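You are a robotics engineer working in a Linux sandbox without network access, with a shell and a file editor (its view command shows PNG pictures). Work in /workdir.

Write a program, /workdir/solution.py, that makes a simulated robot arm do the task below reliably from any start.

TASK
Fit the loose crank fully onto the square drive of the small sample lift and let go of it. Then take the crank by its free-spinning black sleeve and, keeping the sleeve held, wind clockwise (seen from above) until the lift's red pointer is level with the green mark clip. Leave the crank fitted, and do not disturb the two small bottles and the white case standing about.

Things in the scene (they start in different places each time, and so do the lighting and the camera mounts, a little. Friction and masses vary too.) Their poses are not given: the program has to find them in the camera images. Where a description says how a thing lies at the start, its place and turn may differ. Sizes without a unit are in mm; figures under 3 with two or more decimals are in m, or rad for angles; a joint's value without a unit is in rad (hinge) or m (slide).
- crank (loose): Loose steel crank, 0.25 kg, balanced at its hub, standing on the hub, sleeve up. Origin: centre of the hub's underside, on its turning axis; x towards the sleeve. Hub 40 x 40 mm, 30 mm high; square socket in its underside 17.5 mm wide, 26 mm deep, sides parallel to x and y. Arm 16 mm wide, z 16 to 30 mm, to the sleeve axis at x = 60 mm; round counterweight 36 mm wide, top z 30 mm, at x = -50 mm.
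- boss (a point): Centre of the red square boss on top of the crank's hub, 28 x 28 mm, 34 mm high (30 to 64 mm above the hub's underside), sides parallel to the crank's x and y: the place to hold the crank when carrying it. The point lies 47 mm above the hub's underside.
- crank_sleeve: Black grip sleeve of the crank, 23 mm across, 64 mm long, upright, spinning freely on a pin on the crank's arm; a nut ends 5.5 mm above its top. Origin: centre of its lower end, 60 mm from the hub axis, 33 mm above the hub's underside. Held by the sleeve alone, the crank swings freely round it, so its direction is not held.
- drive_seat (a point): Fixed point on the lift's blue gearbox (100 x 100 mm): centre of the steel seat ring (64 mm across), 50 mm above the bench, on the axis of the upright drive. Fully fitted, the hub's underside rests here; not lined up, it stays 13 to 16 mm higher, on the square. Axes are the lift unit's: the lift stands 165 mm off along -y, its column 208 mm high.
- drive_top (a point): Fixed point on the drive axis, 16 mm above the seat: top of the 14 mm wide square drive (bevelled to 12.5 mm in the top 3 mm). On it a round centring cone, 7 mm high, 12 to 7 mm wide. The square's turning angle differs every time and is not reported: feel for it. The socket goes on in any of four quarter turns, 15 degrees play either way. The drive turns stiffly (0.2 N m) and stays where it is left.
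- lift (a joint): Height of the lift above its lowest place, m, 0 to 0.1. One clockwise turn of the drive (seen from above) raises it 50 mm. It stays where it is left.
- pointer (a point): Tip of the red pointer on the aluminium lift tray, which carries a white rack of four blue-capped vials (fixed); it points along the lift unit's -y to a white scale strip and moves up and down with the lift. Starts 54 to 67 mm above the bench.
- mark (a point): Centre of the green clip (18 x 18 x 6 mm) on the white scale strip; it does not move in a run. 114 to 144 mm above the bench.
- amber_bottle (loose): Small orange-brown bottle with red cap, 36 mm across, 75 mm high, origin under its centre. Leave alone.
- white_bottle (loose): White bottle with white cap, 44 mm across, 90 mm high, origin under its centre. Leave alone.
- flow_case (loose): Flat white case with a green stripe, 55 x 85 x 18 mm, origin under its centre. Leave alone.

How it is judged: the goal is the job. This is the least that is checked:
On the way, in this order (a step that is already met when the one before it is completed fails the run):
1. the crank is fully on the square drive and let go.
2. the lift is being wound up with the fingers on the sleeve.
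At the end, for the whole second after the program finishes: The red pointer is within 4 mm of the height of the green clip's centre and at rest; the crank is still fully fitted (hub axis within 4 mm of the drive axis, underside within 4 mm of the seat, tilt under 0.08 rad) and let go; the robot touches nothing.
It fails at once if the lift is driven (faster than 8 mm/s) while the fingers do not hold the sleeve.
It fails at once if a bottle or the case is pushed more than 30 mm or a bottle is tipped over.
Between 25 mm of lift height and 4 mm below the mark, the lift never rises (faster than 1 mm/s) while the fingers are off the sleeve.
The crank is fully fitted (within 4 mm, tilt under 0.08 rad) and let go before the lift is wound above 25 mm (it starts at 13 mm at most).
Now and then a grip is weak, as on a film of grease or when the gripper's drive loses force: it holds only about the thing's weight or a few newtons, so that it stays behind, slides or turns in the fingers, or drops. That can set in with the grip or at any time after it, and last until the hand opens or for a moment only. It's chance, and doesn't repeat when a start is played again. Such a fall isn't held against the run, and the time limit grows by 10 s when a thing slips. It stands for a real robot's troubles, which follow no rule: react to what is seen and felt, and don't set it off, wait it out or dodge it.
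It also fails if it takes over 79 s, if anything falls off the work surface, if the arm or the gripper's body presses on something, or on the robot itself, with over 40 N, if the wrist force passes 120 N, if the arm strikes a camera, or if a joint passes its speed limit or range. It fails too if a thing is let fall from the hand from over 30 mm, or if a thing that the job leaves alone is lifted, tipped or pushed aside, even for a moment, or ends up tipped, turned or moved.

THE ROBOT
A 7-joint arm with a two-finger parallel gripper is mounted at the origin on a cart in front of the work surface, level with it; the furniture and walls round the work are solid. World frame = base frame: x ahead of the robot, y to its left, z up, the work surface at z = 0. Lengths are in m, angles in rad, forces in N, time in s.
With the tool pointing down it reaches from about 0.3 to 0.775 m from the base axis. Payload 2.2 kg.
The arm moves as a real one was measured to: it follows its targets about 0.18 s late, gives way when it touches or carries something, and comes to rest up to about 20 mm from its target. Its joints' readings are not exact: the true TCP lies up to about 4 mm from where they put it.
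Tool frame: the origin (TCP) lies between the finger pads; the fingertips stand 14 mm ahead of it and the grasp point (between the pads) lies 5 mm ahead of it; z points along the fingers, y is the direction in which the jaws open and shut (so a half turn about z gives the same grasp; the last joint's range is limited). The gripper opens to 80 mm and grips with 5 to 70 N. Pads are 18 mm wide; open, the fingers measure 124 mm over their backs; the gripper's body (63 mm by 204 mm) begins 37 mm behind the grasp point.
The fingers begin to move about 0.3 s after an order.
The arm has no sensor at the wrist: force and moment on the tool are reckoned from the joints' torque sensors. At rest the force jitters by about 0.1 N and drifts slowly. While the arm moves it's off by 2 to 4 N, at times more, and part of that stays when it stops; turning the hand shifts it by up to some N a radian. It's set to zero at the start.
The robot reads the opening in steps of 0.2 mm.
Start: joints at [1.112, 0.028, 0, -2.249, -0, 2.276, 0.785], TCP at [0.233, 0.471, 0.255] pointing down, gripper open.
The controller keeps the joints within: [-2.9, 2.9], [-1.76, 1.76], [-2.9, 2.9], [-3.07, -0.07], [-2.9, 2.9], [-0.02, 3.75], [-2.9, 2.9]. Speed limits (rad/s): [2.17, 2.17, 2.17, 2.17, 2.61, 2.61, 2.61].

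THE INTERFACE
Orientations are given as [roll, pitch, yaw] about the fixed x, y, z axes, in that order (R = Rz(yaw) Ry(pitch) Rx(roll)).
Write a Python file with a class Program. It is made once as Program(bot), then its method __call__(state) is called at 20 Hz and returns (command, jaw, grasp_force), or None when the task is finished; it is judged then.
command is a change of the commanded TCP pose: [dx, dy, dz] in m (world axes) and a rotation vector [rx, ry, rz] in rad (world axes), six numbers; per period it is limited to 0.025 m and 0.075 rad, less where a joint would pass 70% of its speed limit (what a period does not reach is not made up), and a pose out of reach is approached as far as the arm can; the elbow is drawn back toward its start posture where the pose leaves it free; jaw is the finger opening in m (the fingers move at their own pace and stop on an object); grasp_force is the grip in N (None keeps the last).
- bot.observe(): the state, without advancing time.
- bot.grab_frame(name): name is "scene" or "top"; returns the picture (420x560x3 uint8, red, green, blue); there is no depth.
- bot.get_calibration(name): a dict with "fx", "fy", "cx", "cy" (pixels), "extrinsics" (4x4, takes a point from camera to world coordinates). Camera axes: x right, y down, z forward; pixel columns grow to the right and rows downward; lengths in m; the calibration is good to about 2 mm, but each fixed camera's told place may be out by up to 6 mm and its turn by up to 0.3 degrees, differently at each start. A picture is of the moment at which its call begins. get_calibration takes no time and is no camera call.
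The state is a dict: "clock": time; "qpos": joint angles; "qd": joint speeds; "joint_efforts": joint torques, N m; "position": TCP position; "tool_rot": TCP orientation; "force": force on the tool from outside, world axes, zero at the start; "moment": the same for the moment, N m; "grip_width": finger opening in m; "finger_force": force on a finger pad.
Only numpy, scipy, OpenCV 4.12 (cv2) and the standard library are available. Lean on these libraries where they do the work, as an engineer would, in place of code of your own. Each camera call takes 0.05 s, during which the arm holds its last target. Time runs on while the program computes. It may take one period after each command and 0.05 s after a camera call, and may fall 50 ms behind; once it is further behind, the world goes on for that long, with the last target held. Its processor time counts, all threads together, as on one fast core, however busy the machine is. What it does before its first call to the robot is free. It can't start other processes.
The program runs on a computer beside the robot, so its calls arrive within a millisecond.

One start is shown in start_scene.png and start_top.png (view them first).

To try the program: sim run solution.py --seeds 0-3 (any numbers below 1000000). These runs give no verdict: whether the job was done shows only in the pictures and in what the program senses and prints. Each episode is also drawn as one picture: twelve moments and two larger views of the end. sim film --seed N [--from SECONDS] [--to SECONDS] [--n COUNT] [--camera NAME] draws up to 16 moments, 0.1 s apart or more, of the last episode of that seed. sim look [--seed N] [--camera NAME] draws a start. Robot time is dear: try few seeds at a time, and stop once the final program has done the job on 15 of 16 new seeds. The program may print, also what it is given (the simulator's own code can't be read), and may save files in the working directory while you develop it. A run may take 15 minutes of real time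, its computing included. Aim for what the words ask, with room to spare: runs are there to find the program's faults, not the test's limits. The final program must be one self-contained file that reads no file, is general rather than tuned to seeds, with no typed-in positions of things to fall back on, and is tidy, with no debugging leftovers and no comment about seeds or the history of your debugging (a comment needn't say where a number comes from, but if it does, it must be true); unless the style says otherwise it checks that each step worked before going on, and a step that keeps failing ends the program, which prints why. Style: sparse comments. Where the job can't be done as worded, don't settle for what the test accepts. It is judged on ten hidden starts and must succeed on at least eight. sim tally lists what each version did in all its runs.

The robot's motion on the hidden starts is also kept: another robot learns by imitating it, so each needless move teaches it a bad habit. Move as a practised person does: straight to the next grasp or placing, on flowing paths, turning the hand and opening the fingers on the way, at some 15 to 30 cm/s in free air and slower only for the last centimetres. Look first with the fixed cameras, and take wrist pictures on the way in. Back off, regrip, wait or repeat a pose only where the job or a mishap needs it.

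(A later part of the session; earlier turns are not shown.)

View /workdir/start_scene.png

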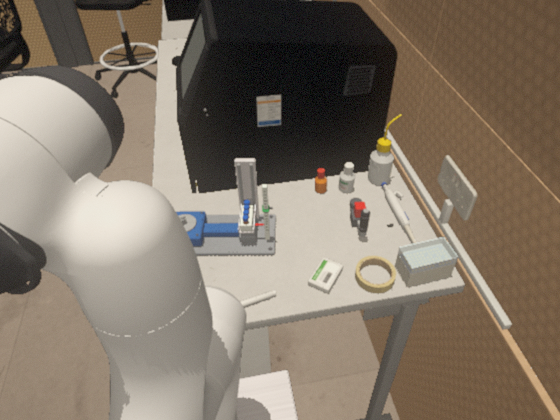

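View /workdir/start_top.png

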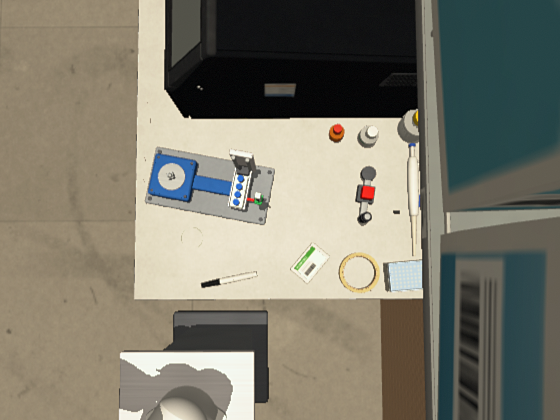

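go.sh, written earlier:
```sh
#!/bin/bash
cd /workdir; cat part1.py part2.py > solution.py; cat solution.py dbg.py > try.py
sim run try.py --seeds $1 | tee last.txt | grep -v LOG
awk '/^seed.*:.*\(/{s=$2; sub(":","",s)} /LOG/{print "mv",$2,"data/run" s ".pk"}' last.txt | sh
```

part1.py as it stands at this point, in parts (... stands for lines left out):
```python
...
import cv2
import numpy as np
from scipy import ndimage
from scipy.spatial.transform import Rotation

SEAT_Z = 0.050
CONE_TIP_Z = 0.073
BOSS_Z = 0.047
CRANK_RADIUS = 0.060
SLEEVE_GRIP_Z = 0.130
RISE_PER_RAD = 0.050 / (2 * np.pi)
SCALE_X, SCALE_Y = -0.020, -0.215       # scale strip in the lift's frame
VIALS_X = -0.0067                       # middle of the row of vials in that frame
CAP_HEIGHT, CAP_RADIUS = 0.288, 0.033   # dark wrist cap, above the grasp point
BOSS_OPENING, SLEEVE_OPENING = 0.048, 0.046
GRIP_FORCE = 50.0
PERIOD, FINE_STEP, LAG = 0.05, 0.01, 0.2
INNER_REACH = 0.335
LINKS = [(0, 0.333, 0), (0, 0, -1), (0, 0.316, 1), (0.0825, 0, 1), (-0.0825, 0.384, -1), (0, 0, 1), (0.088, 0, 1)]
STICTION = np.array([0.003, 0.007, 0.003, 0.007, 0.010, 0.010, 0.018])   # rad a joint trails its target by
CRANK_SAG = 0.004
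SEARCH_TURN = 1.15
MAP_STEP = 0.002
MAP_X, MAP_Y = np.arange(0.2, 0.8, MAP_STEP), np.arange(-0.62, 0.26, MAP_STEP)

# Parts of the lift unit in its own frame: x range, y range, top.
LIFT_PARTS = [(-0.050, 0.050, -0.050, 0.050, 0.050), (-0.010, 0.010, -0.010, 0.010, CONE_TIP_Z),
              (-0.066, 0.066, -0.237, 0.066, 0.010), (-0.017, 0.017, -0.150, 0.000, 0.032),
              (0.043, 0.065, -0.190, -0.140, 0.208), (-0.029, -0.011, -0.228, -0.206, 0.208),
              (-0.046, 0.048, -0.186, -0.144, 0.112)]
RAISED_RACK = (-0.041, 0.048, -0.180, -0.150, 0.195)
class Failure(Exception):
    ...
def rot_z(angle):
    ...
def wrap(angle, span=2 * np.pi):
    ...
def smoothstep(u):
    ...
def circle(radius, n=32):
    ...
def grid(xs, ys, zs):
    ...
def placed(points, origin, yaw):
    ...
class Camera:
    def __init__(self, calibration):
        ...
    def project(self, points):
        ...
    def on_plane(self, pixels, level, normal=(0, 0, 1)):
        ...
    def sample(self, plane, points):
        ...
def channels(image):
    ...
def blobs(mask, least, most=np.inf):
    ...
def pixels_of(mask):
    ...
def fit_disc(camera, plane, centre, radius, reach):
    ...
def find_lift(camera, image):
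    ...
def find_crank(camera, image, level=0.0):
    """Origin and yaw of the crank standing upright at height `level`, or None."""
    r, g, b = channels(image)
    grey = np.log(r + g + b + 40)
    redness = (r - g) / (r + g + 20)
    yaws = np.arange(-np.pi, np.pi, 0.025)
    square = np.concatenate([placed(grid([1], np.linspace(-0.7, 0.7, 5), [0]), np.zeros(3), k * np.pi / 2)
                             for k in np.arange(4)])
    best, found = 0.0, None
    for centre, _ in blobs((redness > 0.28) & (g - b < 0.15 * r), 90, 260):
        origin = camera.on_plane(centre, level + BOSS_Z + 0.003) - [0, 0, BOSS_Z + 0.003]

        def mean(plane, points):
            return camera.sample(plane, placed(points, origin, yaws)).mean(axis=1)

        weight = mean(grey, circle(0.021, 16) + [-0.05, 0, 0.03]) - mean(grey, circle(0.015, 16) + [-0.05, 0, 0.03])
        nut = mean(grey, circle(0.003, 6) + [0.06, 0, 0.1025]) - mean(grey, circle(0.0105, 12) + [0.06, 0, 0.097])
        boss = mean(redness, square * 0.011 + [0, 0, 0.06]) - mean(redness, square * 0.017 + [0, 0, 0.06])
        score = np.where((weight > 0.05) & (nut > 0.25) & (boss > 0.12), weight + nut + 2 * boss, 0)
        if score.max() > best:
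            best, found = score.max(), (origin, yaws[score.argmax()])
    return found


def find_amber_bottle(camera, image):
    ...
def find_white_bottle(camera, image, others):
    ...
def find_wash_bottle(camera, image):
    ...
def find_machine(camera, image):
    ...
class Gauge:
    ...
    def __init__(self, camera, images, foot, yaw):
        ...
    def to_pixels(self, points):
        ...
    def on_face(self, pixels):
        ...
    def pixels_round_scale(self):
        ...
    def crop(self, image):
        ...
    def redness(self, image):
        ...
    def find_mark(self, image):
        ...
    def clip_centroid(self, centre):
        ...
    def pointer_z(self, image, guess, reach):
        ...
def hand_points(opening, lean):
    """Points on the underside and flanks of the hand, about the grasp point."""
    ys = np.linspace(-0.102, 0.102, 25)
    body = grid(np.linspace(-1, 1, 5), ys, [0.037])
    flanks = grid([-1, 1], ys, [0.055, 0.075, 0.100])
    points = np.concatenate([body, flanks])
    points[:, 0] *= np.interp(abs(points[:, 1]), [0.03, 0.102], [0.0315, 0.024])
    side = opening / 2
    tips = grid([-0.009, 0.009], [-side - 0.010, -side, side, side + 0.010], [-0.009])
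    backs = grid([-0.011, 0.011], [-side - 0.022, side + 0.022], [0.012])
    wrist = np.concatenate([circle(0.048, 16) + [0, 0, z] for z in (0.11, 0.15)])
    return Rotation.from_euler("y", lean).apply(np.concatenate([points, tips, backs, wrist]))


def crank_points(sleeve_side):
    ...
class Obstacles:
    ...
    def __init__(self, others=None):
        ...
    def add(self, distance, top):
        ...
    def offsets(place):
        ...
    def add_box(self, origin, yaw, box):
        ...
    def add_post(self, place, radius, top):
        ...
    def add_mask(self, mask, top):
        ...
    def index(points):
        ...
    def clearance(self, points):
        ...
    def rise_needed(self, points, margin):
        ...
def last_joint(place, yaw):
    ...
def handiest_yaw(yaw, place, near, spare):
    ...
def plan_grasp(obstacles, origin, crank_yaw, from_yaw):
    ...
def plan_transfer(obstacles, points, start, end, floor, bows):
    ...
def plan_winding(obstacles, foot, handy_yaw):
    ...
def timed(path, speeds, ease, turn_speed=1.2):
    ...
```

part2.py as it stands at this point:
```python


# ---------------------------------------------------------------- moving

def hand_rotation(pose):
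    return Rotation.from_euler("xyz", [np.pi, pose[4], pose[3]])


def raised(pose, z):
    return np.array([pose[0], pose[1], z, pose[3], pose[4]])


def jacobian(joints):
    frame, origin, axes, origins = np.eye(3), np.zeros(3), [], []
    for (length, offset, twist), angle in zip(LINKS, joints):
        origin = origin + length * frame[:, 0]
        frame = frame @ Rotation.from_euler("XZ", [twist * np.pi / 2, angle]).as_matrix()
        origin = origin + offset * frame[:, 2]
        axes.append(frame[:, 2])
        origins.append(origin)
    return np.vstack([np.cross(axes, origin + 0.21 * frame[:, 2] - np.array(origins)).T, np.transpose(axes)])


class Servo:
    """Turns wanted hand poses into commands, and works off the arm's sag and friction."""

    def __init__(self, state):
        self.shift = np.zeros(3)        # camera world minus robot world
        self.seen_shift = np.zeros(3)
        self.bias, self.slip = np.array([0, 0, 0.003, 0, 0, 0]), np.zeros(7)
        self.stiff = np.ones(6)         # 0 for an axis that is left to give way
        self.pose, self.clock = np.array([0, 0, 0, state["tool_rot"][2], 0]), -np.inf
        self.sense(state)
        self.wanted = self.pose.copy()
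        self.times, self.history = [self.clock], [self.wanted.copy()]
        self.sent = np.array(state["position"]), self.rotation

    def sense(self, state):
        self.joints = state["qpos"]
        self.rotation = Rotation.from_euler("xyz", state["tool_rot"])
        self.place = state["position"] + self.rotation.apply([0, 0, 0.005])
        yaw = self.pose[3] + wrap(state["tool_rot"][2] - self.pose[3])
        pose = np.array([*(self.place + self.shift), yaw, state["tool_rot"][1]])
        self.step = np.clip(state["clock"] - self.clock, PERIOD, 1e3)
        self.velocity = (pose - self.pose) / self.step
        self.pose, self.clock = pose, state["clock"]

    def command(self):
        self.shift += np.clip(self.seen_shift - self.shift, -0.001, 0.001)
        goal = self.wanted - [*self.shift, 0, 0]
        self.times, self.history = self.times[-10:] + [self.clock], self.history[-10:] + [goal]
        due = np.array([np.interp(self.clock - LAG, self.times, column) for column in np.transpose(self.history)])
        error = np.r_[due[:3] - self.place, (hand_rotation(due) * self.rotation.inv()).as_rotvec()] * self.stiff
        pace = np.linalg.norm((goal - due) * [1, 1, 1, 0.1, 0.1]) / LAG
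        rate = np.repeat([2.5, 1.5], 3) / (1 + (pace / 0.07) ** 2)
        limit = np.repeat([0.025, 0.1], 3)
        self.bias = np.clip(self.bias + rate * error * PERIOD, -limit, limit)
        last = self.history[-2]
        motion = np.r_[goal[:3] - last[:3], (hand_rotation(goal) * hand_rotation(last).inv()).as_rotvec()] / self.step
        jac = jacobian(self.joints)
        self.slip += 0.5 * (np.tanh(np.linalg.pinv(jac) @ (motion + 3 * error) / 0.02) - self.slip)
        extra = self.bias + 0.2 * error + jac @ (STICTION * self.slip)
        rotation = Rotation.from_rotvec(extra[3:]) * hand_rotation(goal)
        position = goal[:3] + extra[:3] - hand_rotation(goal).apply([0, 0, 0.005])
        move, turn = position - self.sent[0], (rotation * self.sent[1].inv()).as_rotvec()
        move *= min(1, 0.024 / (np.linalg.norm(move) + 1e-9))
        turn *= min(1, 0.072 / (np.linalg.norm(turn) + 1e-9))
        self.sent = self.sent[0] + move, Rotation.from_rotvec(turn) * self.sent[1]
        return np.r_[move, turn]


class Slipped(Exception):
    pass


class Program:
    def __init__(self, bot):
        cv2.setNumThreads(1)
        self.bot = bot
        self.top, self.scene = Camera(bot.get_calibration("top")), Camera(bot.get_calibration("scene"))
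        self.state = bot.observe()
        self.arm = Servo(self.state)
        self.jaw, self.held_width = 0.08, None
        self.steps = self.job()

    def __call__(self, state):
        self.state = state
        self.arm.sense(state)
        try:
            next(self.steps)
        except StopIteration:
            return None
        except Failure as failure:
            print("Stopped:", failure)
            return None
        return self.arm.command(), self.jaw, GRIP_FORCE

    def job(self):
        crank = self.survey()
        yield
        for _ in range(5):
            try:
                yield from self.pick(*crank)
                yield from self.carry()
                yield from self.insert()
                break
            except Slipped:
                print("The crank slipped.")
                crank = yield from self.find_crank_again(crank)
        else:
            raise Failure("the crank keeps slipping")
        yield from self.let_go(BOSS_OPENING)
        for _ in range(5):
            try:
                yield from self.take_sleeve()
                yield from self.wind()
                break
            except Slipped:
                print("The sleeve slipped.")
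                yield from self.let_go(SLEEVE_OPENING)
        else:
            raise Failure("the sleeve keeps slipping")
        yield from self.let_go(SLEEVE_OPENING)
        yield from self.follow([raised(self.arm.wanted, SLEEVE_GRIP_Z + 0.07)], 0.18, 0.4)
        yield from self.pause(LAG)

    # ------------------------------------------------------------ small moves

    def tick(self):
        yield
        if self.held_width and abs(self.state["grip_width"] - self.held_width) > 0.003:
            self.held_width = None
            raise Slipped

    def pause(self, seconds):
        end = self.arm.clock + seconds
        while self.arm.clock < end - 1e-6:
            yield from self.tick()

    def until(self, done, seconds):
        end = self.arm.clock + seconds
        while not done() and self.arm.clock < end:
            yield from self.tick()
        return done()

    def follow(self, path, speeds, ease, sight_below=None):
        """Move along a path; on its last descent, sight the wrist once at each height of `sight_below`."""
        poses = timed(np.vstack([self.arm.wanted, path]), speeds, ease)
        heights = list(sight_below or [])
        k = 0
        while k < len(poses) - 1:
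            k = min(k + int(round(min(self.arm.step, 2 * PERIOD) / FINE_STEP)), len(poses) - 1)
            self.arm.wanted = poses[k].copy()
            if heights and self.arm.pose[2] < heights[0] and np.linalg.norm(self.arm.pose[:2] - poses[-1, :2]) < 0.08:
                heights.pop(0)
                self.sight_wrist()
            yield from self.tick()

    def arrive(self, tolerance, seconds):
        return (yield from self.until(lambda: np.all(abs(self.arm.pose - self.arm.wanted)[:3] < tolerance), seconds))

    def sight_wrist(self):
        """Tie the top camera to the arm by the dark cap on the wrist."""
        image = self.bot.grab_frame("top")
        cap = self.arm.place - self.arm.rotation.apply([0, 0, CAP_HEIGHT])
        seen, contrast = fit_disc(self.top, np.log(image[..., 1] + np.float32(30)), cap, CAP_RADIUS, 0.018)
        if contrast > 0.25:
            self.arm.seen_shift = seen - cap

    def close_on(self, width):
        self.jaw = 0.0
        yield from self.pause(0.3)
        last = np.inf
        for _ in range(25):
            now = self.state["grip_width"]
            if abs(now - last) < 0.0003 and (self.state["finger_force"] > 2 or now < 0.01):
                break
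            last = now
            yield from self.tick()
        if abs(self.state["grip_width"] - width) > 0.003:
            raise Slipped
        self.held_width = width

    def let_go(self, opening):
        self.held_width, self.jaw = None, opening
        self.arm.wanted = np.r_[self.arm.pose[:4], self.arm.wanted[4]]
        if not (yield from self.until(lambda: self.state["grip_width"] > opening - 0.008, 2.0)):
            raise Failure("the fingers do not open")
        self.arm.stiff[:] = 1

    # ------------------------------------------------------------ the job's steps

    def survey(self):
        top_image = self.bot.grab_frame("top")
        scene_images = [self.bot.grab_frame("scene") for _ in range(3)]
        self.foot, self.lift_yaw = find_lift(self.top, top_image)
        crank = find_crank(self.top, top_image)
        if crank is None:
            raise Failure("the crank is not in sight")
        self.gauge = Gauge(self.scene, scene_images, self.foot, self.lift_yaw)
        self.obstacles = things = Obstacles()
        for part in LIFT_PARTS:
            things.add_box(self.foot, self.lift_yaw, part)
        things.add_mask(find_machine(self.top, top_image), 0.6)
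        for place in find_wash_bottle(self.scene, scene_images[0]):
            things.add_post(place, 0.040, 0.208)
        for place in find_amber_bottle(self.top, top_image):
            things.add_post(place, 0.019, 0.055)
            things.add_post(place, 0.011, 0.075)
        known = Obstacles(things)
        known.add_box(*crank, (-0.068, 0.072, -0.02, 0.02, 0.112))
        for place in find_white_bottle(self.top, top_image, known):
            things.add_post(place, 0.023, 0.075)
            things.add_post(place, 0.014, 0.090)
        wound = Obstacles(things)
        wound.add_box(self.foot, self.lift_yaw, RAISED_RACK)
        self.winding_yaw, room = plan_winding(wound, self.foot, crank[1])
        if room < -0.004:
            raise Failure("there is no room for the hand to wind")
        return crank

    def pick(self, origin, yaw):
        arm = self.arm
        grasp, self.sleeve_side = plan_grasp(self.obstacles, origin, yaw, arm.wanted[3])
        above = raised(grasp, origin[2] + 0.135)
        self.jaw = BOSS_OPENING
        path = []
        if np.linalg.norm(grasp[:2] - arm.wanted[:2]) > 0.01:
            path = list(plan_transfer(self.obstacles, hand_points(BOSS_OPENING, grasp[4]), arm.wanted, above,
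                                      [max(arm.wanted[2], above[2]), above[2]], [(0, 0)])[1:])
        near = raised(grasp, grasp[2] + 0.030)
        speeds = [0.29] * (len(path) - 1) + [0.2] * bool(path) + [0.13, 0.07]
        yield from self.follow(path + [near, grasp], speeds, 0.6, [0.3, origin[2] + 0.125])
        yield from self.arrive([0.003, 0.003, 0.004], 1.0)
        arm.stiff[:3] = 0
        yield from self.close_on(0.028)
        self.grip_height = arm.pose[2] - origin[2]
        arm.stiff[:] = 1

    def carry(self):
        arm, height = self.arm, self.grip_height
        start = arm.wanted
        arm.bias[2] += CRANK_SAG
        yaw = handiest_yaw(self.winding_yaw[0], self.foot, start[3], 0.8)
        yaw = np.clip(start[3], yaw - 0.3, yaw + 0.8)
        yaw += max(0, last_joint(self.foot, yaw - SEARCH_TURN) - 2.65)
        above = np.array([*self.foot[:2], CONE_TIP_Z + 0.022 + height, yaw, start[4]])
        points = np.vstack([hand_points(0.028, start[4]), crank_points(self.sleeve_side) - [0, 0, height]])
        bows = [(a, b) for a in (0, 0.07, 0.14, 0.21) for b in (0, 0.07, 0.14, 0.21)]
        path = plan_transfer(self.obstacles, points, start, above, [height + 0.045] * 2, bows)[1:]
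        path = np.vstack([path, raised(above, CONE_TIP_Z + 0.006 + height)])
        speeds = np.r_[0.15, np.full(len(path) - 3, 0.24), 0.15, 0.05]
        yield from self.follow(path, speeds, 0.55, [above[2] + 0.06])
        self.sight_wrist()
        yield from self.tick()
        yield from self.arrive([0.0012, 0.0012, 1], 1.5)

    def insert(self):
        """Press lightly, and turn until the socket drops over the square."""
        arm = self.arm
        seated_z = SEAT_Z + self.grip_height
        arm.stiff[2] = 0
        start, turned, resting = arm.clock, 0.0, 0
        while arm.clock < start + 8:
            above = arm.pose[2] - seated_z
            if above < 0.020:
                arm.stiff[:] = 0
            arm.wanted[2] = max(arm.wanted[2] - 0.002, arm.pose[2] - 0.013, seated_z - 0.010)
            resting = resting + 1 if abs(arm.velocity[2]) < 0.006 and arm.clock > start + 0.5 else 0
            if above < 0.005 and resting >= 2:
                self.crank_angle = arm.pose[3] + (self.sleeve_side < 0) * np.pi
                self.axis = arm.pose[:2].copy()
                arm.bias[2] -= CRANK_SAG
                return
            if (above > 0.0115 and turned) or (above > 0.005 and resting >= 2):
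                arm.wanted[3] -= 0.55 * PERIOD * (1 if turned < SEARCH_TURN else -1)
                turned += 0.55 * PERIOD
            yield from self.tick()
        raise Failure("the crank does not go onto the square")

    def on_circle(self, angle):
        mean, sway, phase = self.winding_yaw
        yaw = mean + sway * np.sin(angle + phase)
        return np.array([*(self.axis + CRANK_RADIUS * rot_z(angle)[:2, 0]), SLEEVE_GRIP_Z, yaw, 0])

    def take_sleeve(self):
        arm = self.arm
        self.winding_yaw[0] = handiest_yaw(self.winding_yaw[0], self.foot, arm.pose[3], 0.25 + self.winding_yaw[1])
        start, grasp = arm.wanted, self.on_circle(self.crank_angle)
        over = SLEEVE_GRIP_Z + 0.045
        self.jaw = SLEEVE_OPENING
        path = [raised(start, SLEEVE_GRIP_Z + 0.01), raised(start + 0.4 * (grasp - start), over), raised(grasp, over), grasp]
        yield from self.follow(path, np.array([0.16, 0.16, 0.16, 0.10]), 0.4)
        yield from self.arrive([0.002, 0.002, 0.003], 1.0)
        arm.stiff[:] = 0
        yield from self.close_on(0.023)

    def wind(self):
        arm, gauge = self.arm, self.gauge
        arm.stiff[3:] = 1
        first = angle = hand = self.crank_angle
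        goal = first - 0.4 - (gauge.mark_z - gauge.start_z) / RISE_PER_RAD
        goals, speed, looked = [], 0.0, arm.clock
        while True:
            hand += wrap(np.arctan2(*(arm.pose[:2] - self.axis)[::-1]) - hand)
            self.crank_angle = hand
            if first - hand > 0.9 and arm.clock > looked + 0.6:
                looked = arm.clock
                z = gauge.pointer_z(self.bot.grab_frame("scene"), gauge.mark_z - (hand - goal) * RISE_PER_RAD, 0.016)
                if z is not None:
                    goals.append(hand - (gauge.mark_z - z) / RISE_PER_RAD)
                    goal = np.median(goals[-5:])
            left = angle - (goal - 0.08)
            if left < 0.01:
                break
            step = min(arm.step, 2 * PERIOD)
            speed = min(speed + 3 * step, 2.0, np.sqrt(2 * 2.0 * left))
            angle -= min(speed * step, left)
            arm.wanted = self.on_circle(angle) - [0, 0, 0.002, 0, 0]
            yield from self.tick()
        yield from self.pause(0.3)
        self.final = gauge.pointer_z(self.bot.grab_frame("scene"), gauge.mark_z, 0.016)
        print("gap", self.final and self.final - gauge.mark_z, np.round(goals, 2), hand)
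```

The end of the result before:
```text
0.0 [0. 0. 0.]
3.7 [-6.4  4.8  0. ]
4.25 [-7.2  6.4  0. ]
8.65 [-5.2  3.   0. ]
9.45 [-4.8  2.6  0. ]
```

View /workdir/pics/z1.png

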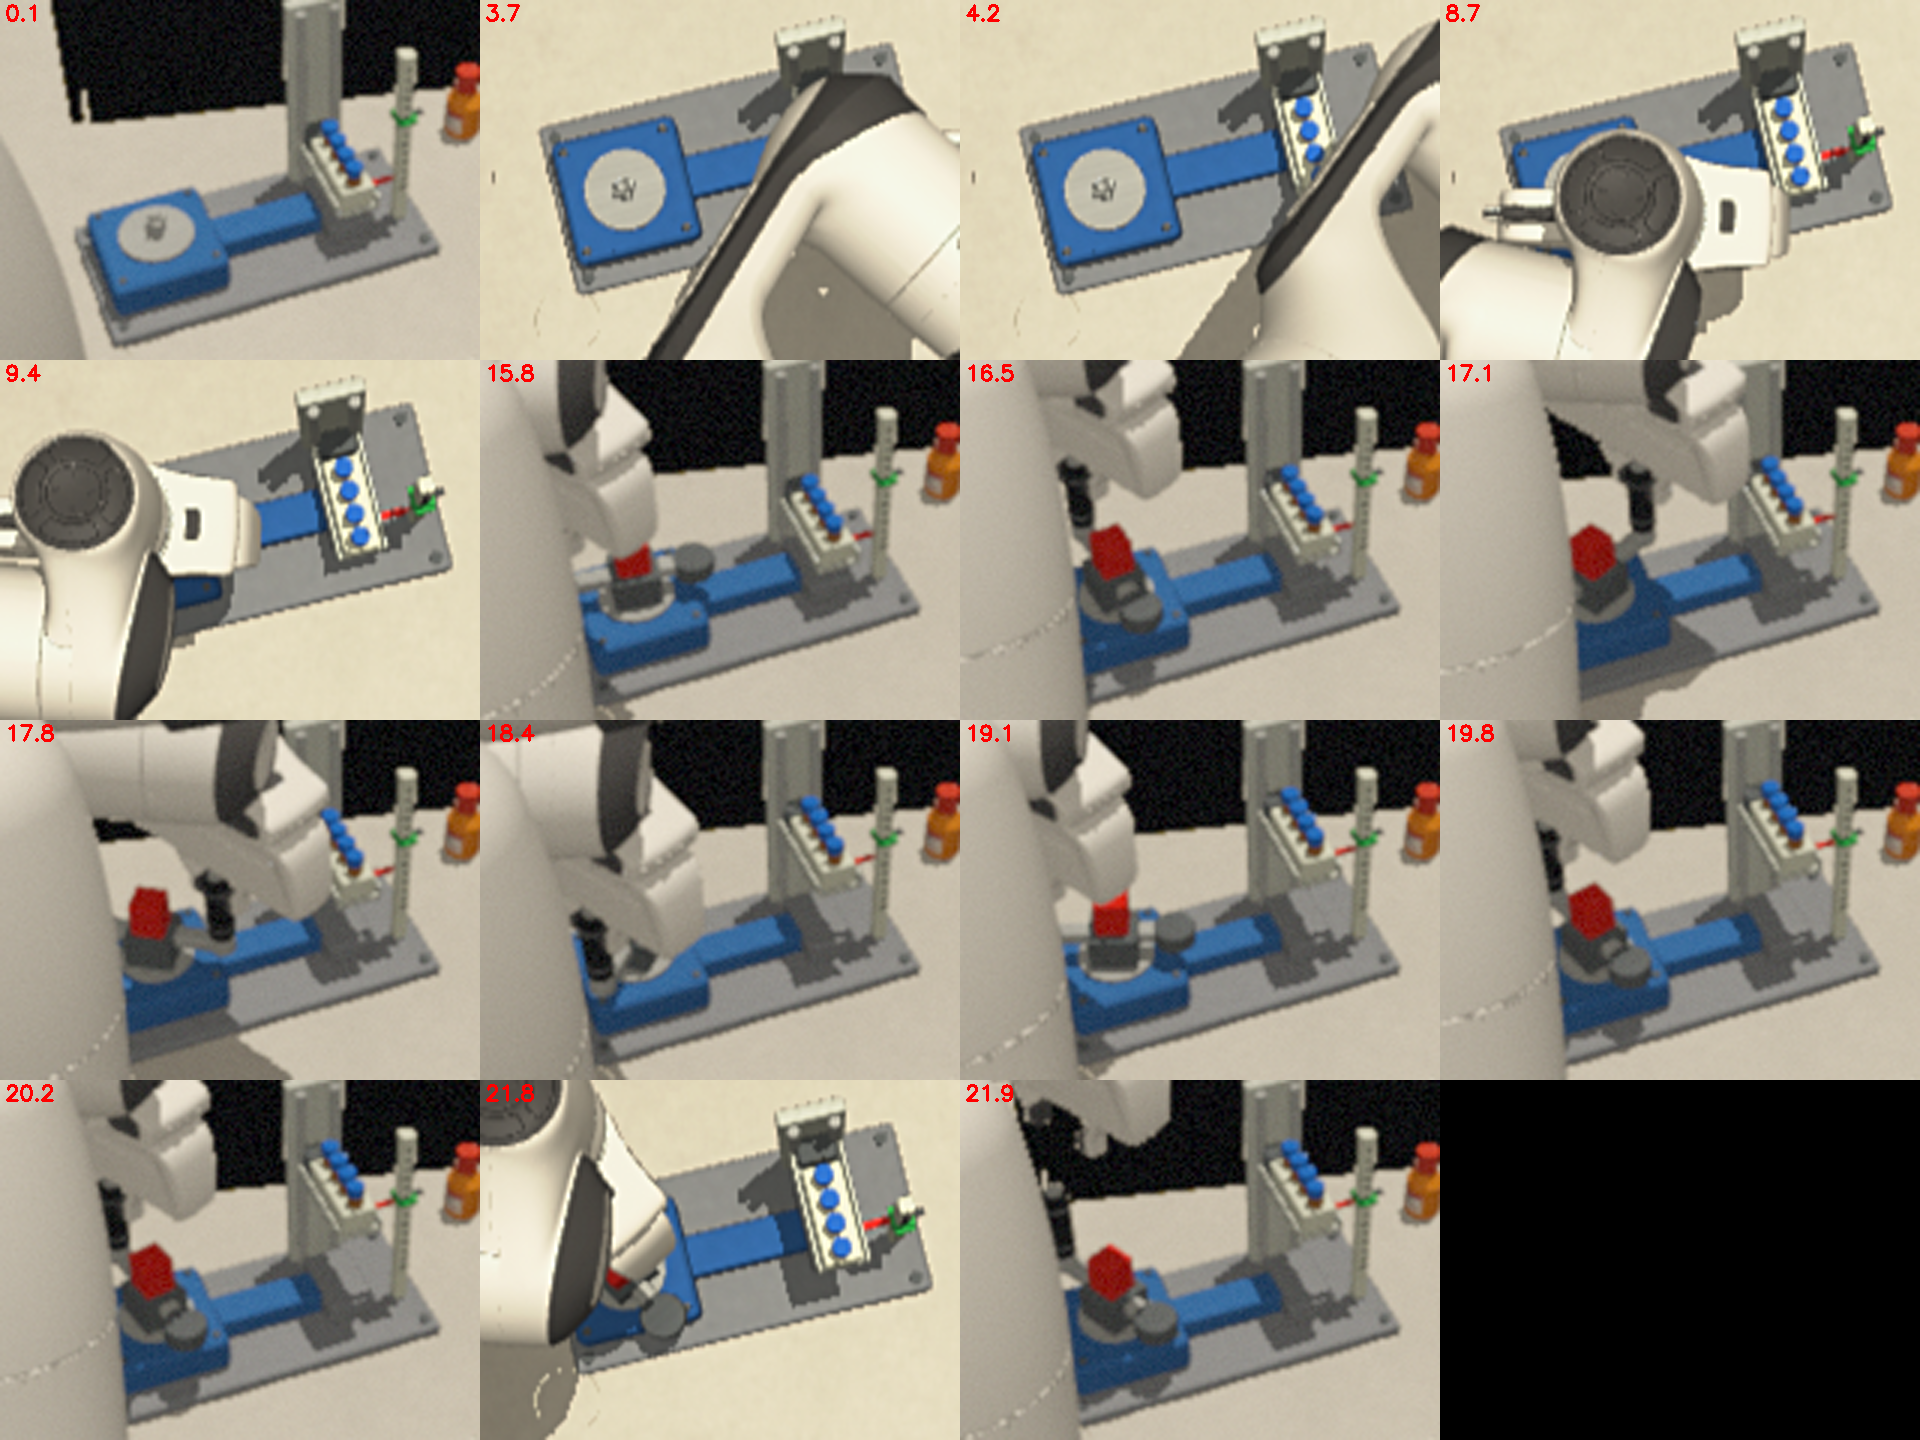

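```bash
cd /workdir; python3 - <<'E'
s=open('part1.py').read()
s=s.replace("flanks = grid([-1, 1], ys, [0.055, 0.075, 0.100])","flanks = grid([-1, 1], ys, [0.055, 0.075, 0.100, 0.140])")
s=s.replace("BOSS_Z = 0.047\n","BOSS_Z = 0.047\nLOWEST_GRIP = 0.039                     # grasp point with the fingertips on the hub\n")
s=s.replace("    grey = np.log(r + g + b + 40)\n    redness","    grey = np.log(cv2.max(cv2.max(r, g), b) + 13)\n    redness")
open('part1.py','w').write(s)

s=open('part2.py').read()
a=s.index("    def job(self):"); b=s.index("    # ------------------------------------------------------------ small moves")
s=s[:a]+'''    def job(self):
        self.survey()
        yield
        yield from self.persist(self.fit_crank, self.recover_crank, "the crank")
        yield from self.let_go(BOSS_OPENING)
        yield from self.persist(self.wind_to_mark, self.recover_sleeve, "the sleeve")
        yield from self.let_go(SLEEVE_OPENING)
        yield from self.follow([raised(self.arm.wanted, SLEEVE_GRIP_Z + 0.06)], 0.18, 0.4)
        yield from self.pause(LAG)

    def persist(self, step, recover, thing):
        for _ in range(4):
            try:
                return (yield from step())
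            except Slipped:
                print(f"Lost hold of {thing} at {self.arm.clock:.1f} s.")
                yield from recover()
        raise Failure(f"{thing} cannot be held")

'''+s[b:]
s=s.replace("        return crank\n","        self.crank = crank\n")
s=s.replace("    def pick(self, origin, yaw):\n        arm = self.arm\n",'''    def on_drive(self):
        return self.crank[0][2] > 0.03 and np.linalg.norm(self.crank[0][:2] - self.foot[:2]) < 0.01

    def fit_crank(self):
        yield from self.reach_boss()
        if not self.on_drive():
            yield from self.grip_boss()
            yield from self.carry()
            if (yield from self.insert()):
                return
        for _ in range(3):
            if (yield from self.feel_seating()) or (yield from self.insert()):
                return
        raise Failure("the crank does not go onto the square")

    def reach_boss(self):
        arm, (origin, yaw) = self.arm, self.crank
        self.left_at = None
''')
a=s.index("        near = raised(grasp"); b=s.index("    def carry")
s=s[:a]+'''        near = raised(grasp, grasp[2] + 0.030)
        speeds = [0.29] * (len(path) - 1) + [0.2] * bool(path) + [0.13, 0.07]
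        yield from self.follow(path + [near, grasp], speeds, 0.6, [0.3, origin[2] + 0.125] if path else [])
        yield from self.arrive([0.003, 0.003, 0.004], 1.0)
        if np.linalg.norm((arm.pose - grasp)[:3]) > 0.008:
            raise Slipped

    def grip_boss(self):
        arm, origin = self.arm, self.crank[0]
        arm.stiff[:3] = 0
        yield from self.close_on(0.028)
        self.grip_height = arm.pose[2] - origin[2]
        self.left_at = arm.pose.copy()
        arm.stiff[:] = 1
        arm.load = CRANK_SAG

'''+s[b:]
s=s.replace("        arm.bias[2] += CRANK_SAG\n","")
s=s.replace("        self.stiff = np.ones(6) ","        self.load = 0.0\n        self.stiff = np.ones(6) ")
s=s.replace("position = goal[:3] + extra[:3] -","position = goal[:3] + extra[:3] + [0, 0, self.load] -")
s=s.replace("        self.held_width, self.jaw = None, opening\n","        self.held_width, self.jaw, self.arm.load = None, opening, 0.0\n")
s=s.replace("""        if not (yield from self.until(lambda: self.state["grip_width"] > opening - 0.008, 2.0)):""","""        enough = max(opening - 0.008, min(opening - 0.001, self.state["grip_width"] + 0.004))
        if not (yield from self.until(lambda: self.state["grip_width"] > enough, 2.0)):""")
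a=s.index("    def insert(self):")
s=s[:a]+'''    def press(self, lowest):
        """Lean down lightly: the target stays a little below the hand."""
        arm = self.arm
        arm.wanted[2] = max(arm.wanted[2] - 0.0025, arm.pose[2] - 0.013, lowest)
        pressing = arm.pose[2] - arm.wanted[2] > 0.007
        self.resting = self.resting + 1 if pressing and abs(arm.velocity[2]) < 0.006 else 0
        return self.resting >= 3

    def note_seated(self):
        self.axis = self.arm.pose[:2].copy()
        self.crank_angle = self.arm.pose[3] + (self.sleeve_side < 0) * np.pi
        self.goal = None
        return True

    def insert(self):
        """Press lightly and turn, there and back, until the socket drops over the square."""
        arm = self.arm
        seated_z = SEAT_Z + self.grip_height
        centre, first_stop = arm.wanted[:2].copy(), None
        arm.stiff[2] = self.resting = 0
        turned, deadline = 0.0, arm.clock + 9
        while turned < 2 * SEARCH_TURN and arm.clock < deadline:
            above = arm.pose[2] - seated_z
            if above < 0.020 or first_stop is not None:
                arm.stiff[:] = 0
            stopped = self.press(seated_z - 0.016)
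            if stopped and first_stop is None:
                first_stop = above
            drop = 0 if first_stop is None else first_stop - above
            if stopped and above < 0.004:
                return self.note_seated()
            if stopped and drop > 0.0115 and above < 0.010:
                return False
            if stopped or (turned and drop < 0.0035):
                arm.wanted[3] -= SEARCH_SPEED * PERIOD * (1 if turned < SEARCH_TURN else -1)
                turned += SEARCH_SPEED * PERIOD
                # Caught on the cone's tip, or on the way back: stir about the centre too.
                if above > 0.020 or turned > SEARCH_TURN:
                    radius = min(0.007 * turned, 0.008) if above > 0.020 else 0.003
                    arm.wanted[:2] = centre + radius * rot_z(10 * turned)[:2, 0]
            yield from self.tick()
        return False

    def feel_seating(self):
        """Slide the loosened fingers down onto the hub to learn its height; grip anew if it is not seated."""
        arm = self.arm
        yield from self.let_go(0.031)
        yield from self.until(lambda: self.state["grip_width"] < 0.033, 1.0)
        arm.stiff[2] = self.resting = 0
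        if not (yield from self.until(lambda: self.press(SEAT_Z + 0.02), 3.0)):
            raise Slipped
        level = arm.pose[2] - LOWEST_GRIP
        if level < SEAT_Z + 0.007:
            return self.note_seated()
        arm.wanted[:3] = *arm.pose[:2], arm.pose[2] - 0.002
        self.grip_height = LOWEST_GRIP
        yield from self.close_on(0.028)
        return False

    def look_for_crank(self, level_at):
        """Swing the arm aside and find the crank afresh."""
        arm = self.arm
        bearing = np.arctan2(arm.pose[1], arm.pose[0])
        for swing in (0.5, 0.85):
            place = 0.47 * rot_z(bearing + swing)[:2, 0]
            lookout = np.array([*place, 0.27, handiest_yaw(arm.wanted[3], place, arm.wanted[3], 0.2), 0])
            lookout[3] = np.clip(arm.wanted[3], *(last_joint(place, 0) + np.array([-2.5, 2.5])))
            yield from self.follow([raised(arm.wanted, 0.25), lookout], 0.27, 0.5)
            yield from self.pause(LAG)
            image = self.bot.grab_frame("top")
            crank = find_crank(self.top, image, SEAT_Z)
            if crank is None or level_at(crank[0]) != SEAT_Z:
                crank = find_crank(self.top, image)
                crank = crank and find_crank(self.top, image, level_at(crank[0]))
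            if crank is not None:
                return crank
        raise Failure("the crank is not standing upright anywhere in sight")

    def level_at(self, place):
        x, y, _ = (place - self.foot) @ rot_z(self.lift_yaw)
        return max([top for x0, x1, y0, y1, top in LIFT_PARTS if x0 < x < x1 and y0 < y < y1 and top <= SEAT_Z], default=0.0)

    def recover_crank(self):
        arm, lost_at = self.arm, self.arm.pose.copy()
        yield from self.let_go(BOSS_OPENING)
        if self.left_at is not None and np.all(abs(lost_at - self.left_at)[:3] < [0.012, 0.012, 0.050]):
            # It stayed behind, where the jaws had centred it.
            self.crank = np.r_[self.left_at[:2], self.crank[0][2]], self.left_at[3] + (self.sleeve_side < 0) * np.pi
            return
        self.crank = yield from self.look_for_crank(self.level_at)
        if self.on_drive():
            self.crank = np.r_[self.foot[:2], SEAT_Z + 0.016], self.crank[1]

    def recover_sleeve(self):
        yield from self.let_go(SLEEVE_OPENING)
        self.crank = yield from self.look_for_crank(self.level_at)
        if not self.on_drive():
            raise Failure("the crank has come off the drive")
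        self.crank_angle += wrap(self.crank[1] - self.crank_angle)

    def on_circle(self, angle):
        mean, sway, phase = self.winding_yaw
        yaw = mean + sway * np.sin(angle + phase)
        return np.array([*(self.axis + CRANK_RADIUS * rot_z(angle)[:2, 0]), SLEEVE_GRIP_Z, yaw, 0])

    def take_sleeve(self):
        arm = self.arm
        self.winding_yaw[0] = handiest_yaw(self.winding_yaw[0], self.foot, arm.pose[3], 0.25 + self.winding_yaw[1])
        start, grasp = arm.wanted, self.on_circle(self.crank_angle)
        over = SLEEVE_GRIP_Z + 0.045
        self.jaw = SLEEVE_OPENING
        if start[2] < over:
            path = [raised(start, SLEEVE_GRIP_Z + 0.01), raised(start + 0.4 * (grasp - start), over), raised(grasp, over)]
        else:
            path = [raised(grasp, over + 0.02)]
        yield from self.follow(path + [grasp], [0.17] * len(path) + [0.10], 0.4)
        yield from self.arrive([0.0025, 0.0025, 0.003], 1.0)
        arm.stiff[:] = 0
        yield from self.close_on(0.0222)
        arm.stiff[3:] = 1

    def pointer_gap(self, expected):
        """How far the pointer is below the mark, or None if it is not seen."""
        z = self.gauge.pointer_z(self.bot.grab_frame("scene"), self.gauge.mark_z - expected, 0.016)
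        return None if z is None else self.gauge.mark_z - z

    def wind_to_mark(self):
        yield from self.take_sleeve()
        if self.goal is None:
            self.goal = self.crank_angle - 0.7 * BACKLASH - (self.gauge.mark_z - self.gauge.start_z) / RISE_PER_RAD
        sense = -1
        for _ in range(4):
            yield from self.wind(sense)
            gap = self.pointer_gap((self.crank_angle - self.goal) * RISE_PER_RAD)
            print("gap", gap, self.readings)
            if gap is None and len(self.readings) < 2:
                raise Failure("the pointer cannot be seen rising")
            if gap is None or abs(gap) < 0.0022:
                return
            self.goal = self.crank_angle - gap / RISE_PER_RAD - np.sign(gap) * 0.8 * BACKLASH * (sense * gap > 0)
            sense = -np.sign(gap)
        raise Failure("the pointer does not come level with the mark")

    def wind(self, sense):
        """Lead the sleeve round to the goal angle, which is corrected from pictures on the way."""
        arm = self.arm
        first = angle = self.crank_angle
        speed, looked, ended = 0.0, arm.clock, np.inf
        self.readings = []
        while arm.clock < ended + 0.3:
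            self.crank_angle += wrap(np.arctan2(*(arm.pose[:2] - self.axis)[::-1]) - self.crank_angle)
            if abs(angle - self.crank_angle) > 1.0:
                raise Failure("the crank is jammed")
            left = sense * (self.goal - angle) + WINDING_LEAD
            if left < 0.01:
                ended = min(ended, arm.clock)
            else:
                if abs(first - self.crank_angle) > 1.6 * BACKLASH and arm.clock > looked + 0.6:
                    looked = arm.clock
                    gap = self.pointer_gap((self.crank_angle - self.goal) * RISE_PER_RAD)
                    if gap is not None:
                        self.readings.append(round(self.crank_angle - gap / RISE_PER_RAD, 2))
                        self.goal = np.median(self.readings[-5:])
                step = min(arm.step, 2 * PERIOD)
                speed = min(speed + 3 * step, WINDING_SPEED, np.sqrt(4 * left))
                angle += sense * min(speed * step, left)
                arm.wanted = self.on_circle(angle) - [0, 0, 0.002, 0, 0]
            yield from self.tick()
'''
s=s.replace("            lookout = np.array([*place, 0.27, handiest_yaw(arm.wanted[3], place, arm.wanted[3], 0.2), 0])\n            lookout[3] = np.clip(arm.wanted[3], *(last_joint(place, 0) + np.array([-2.5, 2.5])))\n","            lookout = np.array([*place, 0.27, np.clip(arm.wanted[3], *(last_joint(place, 0) + np.array([-2.5, 2.5]))), 0])\n")
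s=s.replace("look_for_crank(self, level_at)","look_for_crank(self)").replace("look_for_crank(self.level_at)","look_for_crank()").replace(" level_at(crank[0])"," self.level_at(crank[0])")
s=s.replace("np.vstack([self.arm.wanted, path]), speeds, ease)","np.vstack([self.arm.wanted, path]), np.asarray(speeds), ease)")
open('part2.py','w').write(s)
E
sed -i 's/^SEARCH_TURN = 1.15/SEARCH_TURN, SEARCH_SPEED = 1.15, 0.55\nBACKLASH = 0.55\nWINDING_SPEED, WINDING_LEAD = 2.0, 0.15/' part1.py
cat > summ.py <<'E'
import pickle,numpy as np,sys
np.set_printoptions(precision=1,suppress=True,linewidth=220)
for n in sys.argv[1:]:
    d=pickle.load(open(f'data/run{n}.pk','rb')); L=d['log']; I=d['info']
    ph=[];last=None
    for l in L:
        p=l['ph'].split('/'); p=p[2] if len(p)>2 else p[0]
        if p!=last: ph.append('%s@%.1f'%(p[:9],l['st']['clock'])); last=p
    print(n,' '.join(ph),'end %.1f'%L[-1]['st']['clock'])
    ff=[(l['st']['clock'],l['st']['finger_force']) for l in L if l['jaw']==0 and 0.02<l['st']['grip_width']<0.030 and 'close_on' not in l['ph']]
    w=[x for x in ff if x[1]<42]
    if w: print('   weak',w[0],w[-1],len(w),min(x[1] for x in w))
    ins=[l for l in L if 'insert' in l['ph']]
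    if ins and 'axis' in I:
        W=[l for l in L if l['ph'].endswith('/wind')]
        s='   turn %.0f  top %.1f end %.1f axis-foot %s'%(np.degrees(ins[0]['pose'][3]-ins[-1]['pose'][3]),1e3*(ins[len(ins)//2]['pose'][2]-I['grip_height']),1e3*(ins[-1]['pose'][2]-I['grip_height']),1e3*(I['axis']-I['foot'][:2]))
        if len(W)>30:
            P=np.array([l['pose'] for l in W]); A=np.c_[2*P[:,:2],np.ones(len(P))]; c=np.linalg.lstsq(A,(P[:,:2]**2).sum(1),rcond=None)[0]
            F=np.array([l['st']['force'] for l in W])
            s+=' circ-foot %s r %.1f yaw %.0f z %.1f..%.1f'%(1e3*(c[:2]-I['foot'][:2]),1e3*np.sqrt(c[2]+c[:2]@c[:2]),np.degrees(P[:,3].mean()),1e3*P[:,2].min(),1e3*P[:,2].max())
        print(s)
E
./go.sh 4,20,32,26 ; python3 summ.py 4 20 32 26
```

```text
seed 4: ran (23.27 s, 0.07 s of it while the program computed)
  peaks (forces smoothed over 0.04 s; joint_speed as a share of its limit): {'wrist_N': 10.38, 'joint_speed': 0.71}
  printed:
    gap 0.0005007101103012557 [np.float64(-7.78), np.float64(-7.78), np.float64(-7.84), np.float64(-7.86), np.float64(-7.74), np.float64(-7.83)]
seed 20: ran (20.92 s, 0.07 s of it while the program computed)
  peaks (forces smoothed over 0.04 s; joint_speed as a share of its limit): {'wrist_N': 13.82, 'joint_speed': 0.31}
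  printed:
    gap 0.0005715970001624604 [np.float64(-7.97), np.float64(-7.99), np.float64(-8.07), np.float64(-8.01), np.float64(-8.01), np.float64(-8.02)]
seed 32: ran (28.01 s, 0.06 s of it while the program computed)
  peaks (forces smoothed over 0.04 s; joint_speed as a share of its limit): {'wrist_N': 5.64, 'joint_speed': 0.34}
  printed:
    Lost hold of the crank at 5.4 s.
    Lost hold of the crank at 11.6 s.
    Lost hold of the crank at 17.7 s.
    Lost hold of the crank at 23.8 s.
    Stopped: the crank cannot be held
seed 26: ran (24.01 s, 0.06 s of it while the program computed)
  peaks (forces smoothed over 0.04 s; joint_speed as a share of its limit): {'wrist_N': 19.06, 'joint_speed': 0.39}
  printed:
    gap -0.0007699042918778709 [np.float64(-11.29), np.float64(-11.23), np.float64(-11.24), np.float64(-11.31), np.float64(-11.3), np.float64(-11.36), np.float64(-11.29), np.float64(-11.27)]
seed 4 drawn, picture: /workdir/pics/film_43_4.png
seed 20 drawn, picture: /workdir/pics/film_43_20.png
seed 26 drawn, picture: /workdir/pics/film_43_26.png
seed 32 drawn, picture: /workdir/pics/film_43_32.png
4 run
4 @0.0 reach_bos@0.3 grip_boss@4.9 carry@5.5 insert@9.7 let_go@11.3 take_slee@11.8 wind@15.0 let_go@20.3 follow@20.9 pause@21.7 @21.9 end 21.9
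   turn 13  top 65.2 end 50.5 axis-foot [5.  1.6] circ-foot [4.8 4.5] r 59.2 yaw 60 z 127.5..130.1
20 @0.0 reach_bos@0.3 grip_boss@4.4 carry@5.0 insert@8.7 let_go@10.4 take_slee@10.9 wind@13.2 let_go@18.0 follow@18.6 pause@19.3 @19.5 end 19.5
   turn 14  top 65.5 end 50.7 axis-foot [-3.3 -2.3] circ-foot [-2.2 -1.5] r 58.9 yaw -42 z 126.6..129.0
32 @0.0 reach_bos@0.3 grip_boss@4.9 let_go@5.4 look_for_@5.9 reach_bos@8.3 grip_boss@11.0 let_go@11.6 look_for_@12.0 reach_bos@14.4 grip_boss@17.1 let_go@17.7 look_for_@18.1 reach_bos@20.5 grip_boss@23.2 let_go@23.8 look_for_@24.2 @26.6 end 26.6
26 @0.0 reach_bos@0.3 grip_boss@4.9 carry@5.5 insert@9.7 let_go@12.1 take_slee@12.6 wind@14.9 let_go@21.1 follow@21.7 pause@22.4 @22.6 end 22.6
   turn 46  top 65.4 end 49.9 axis-foot [ 1.8 -3.4] circ-foot [ 0.7 -3.7] r 59.6 yaw -60 z 125.5..128.4
```

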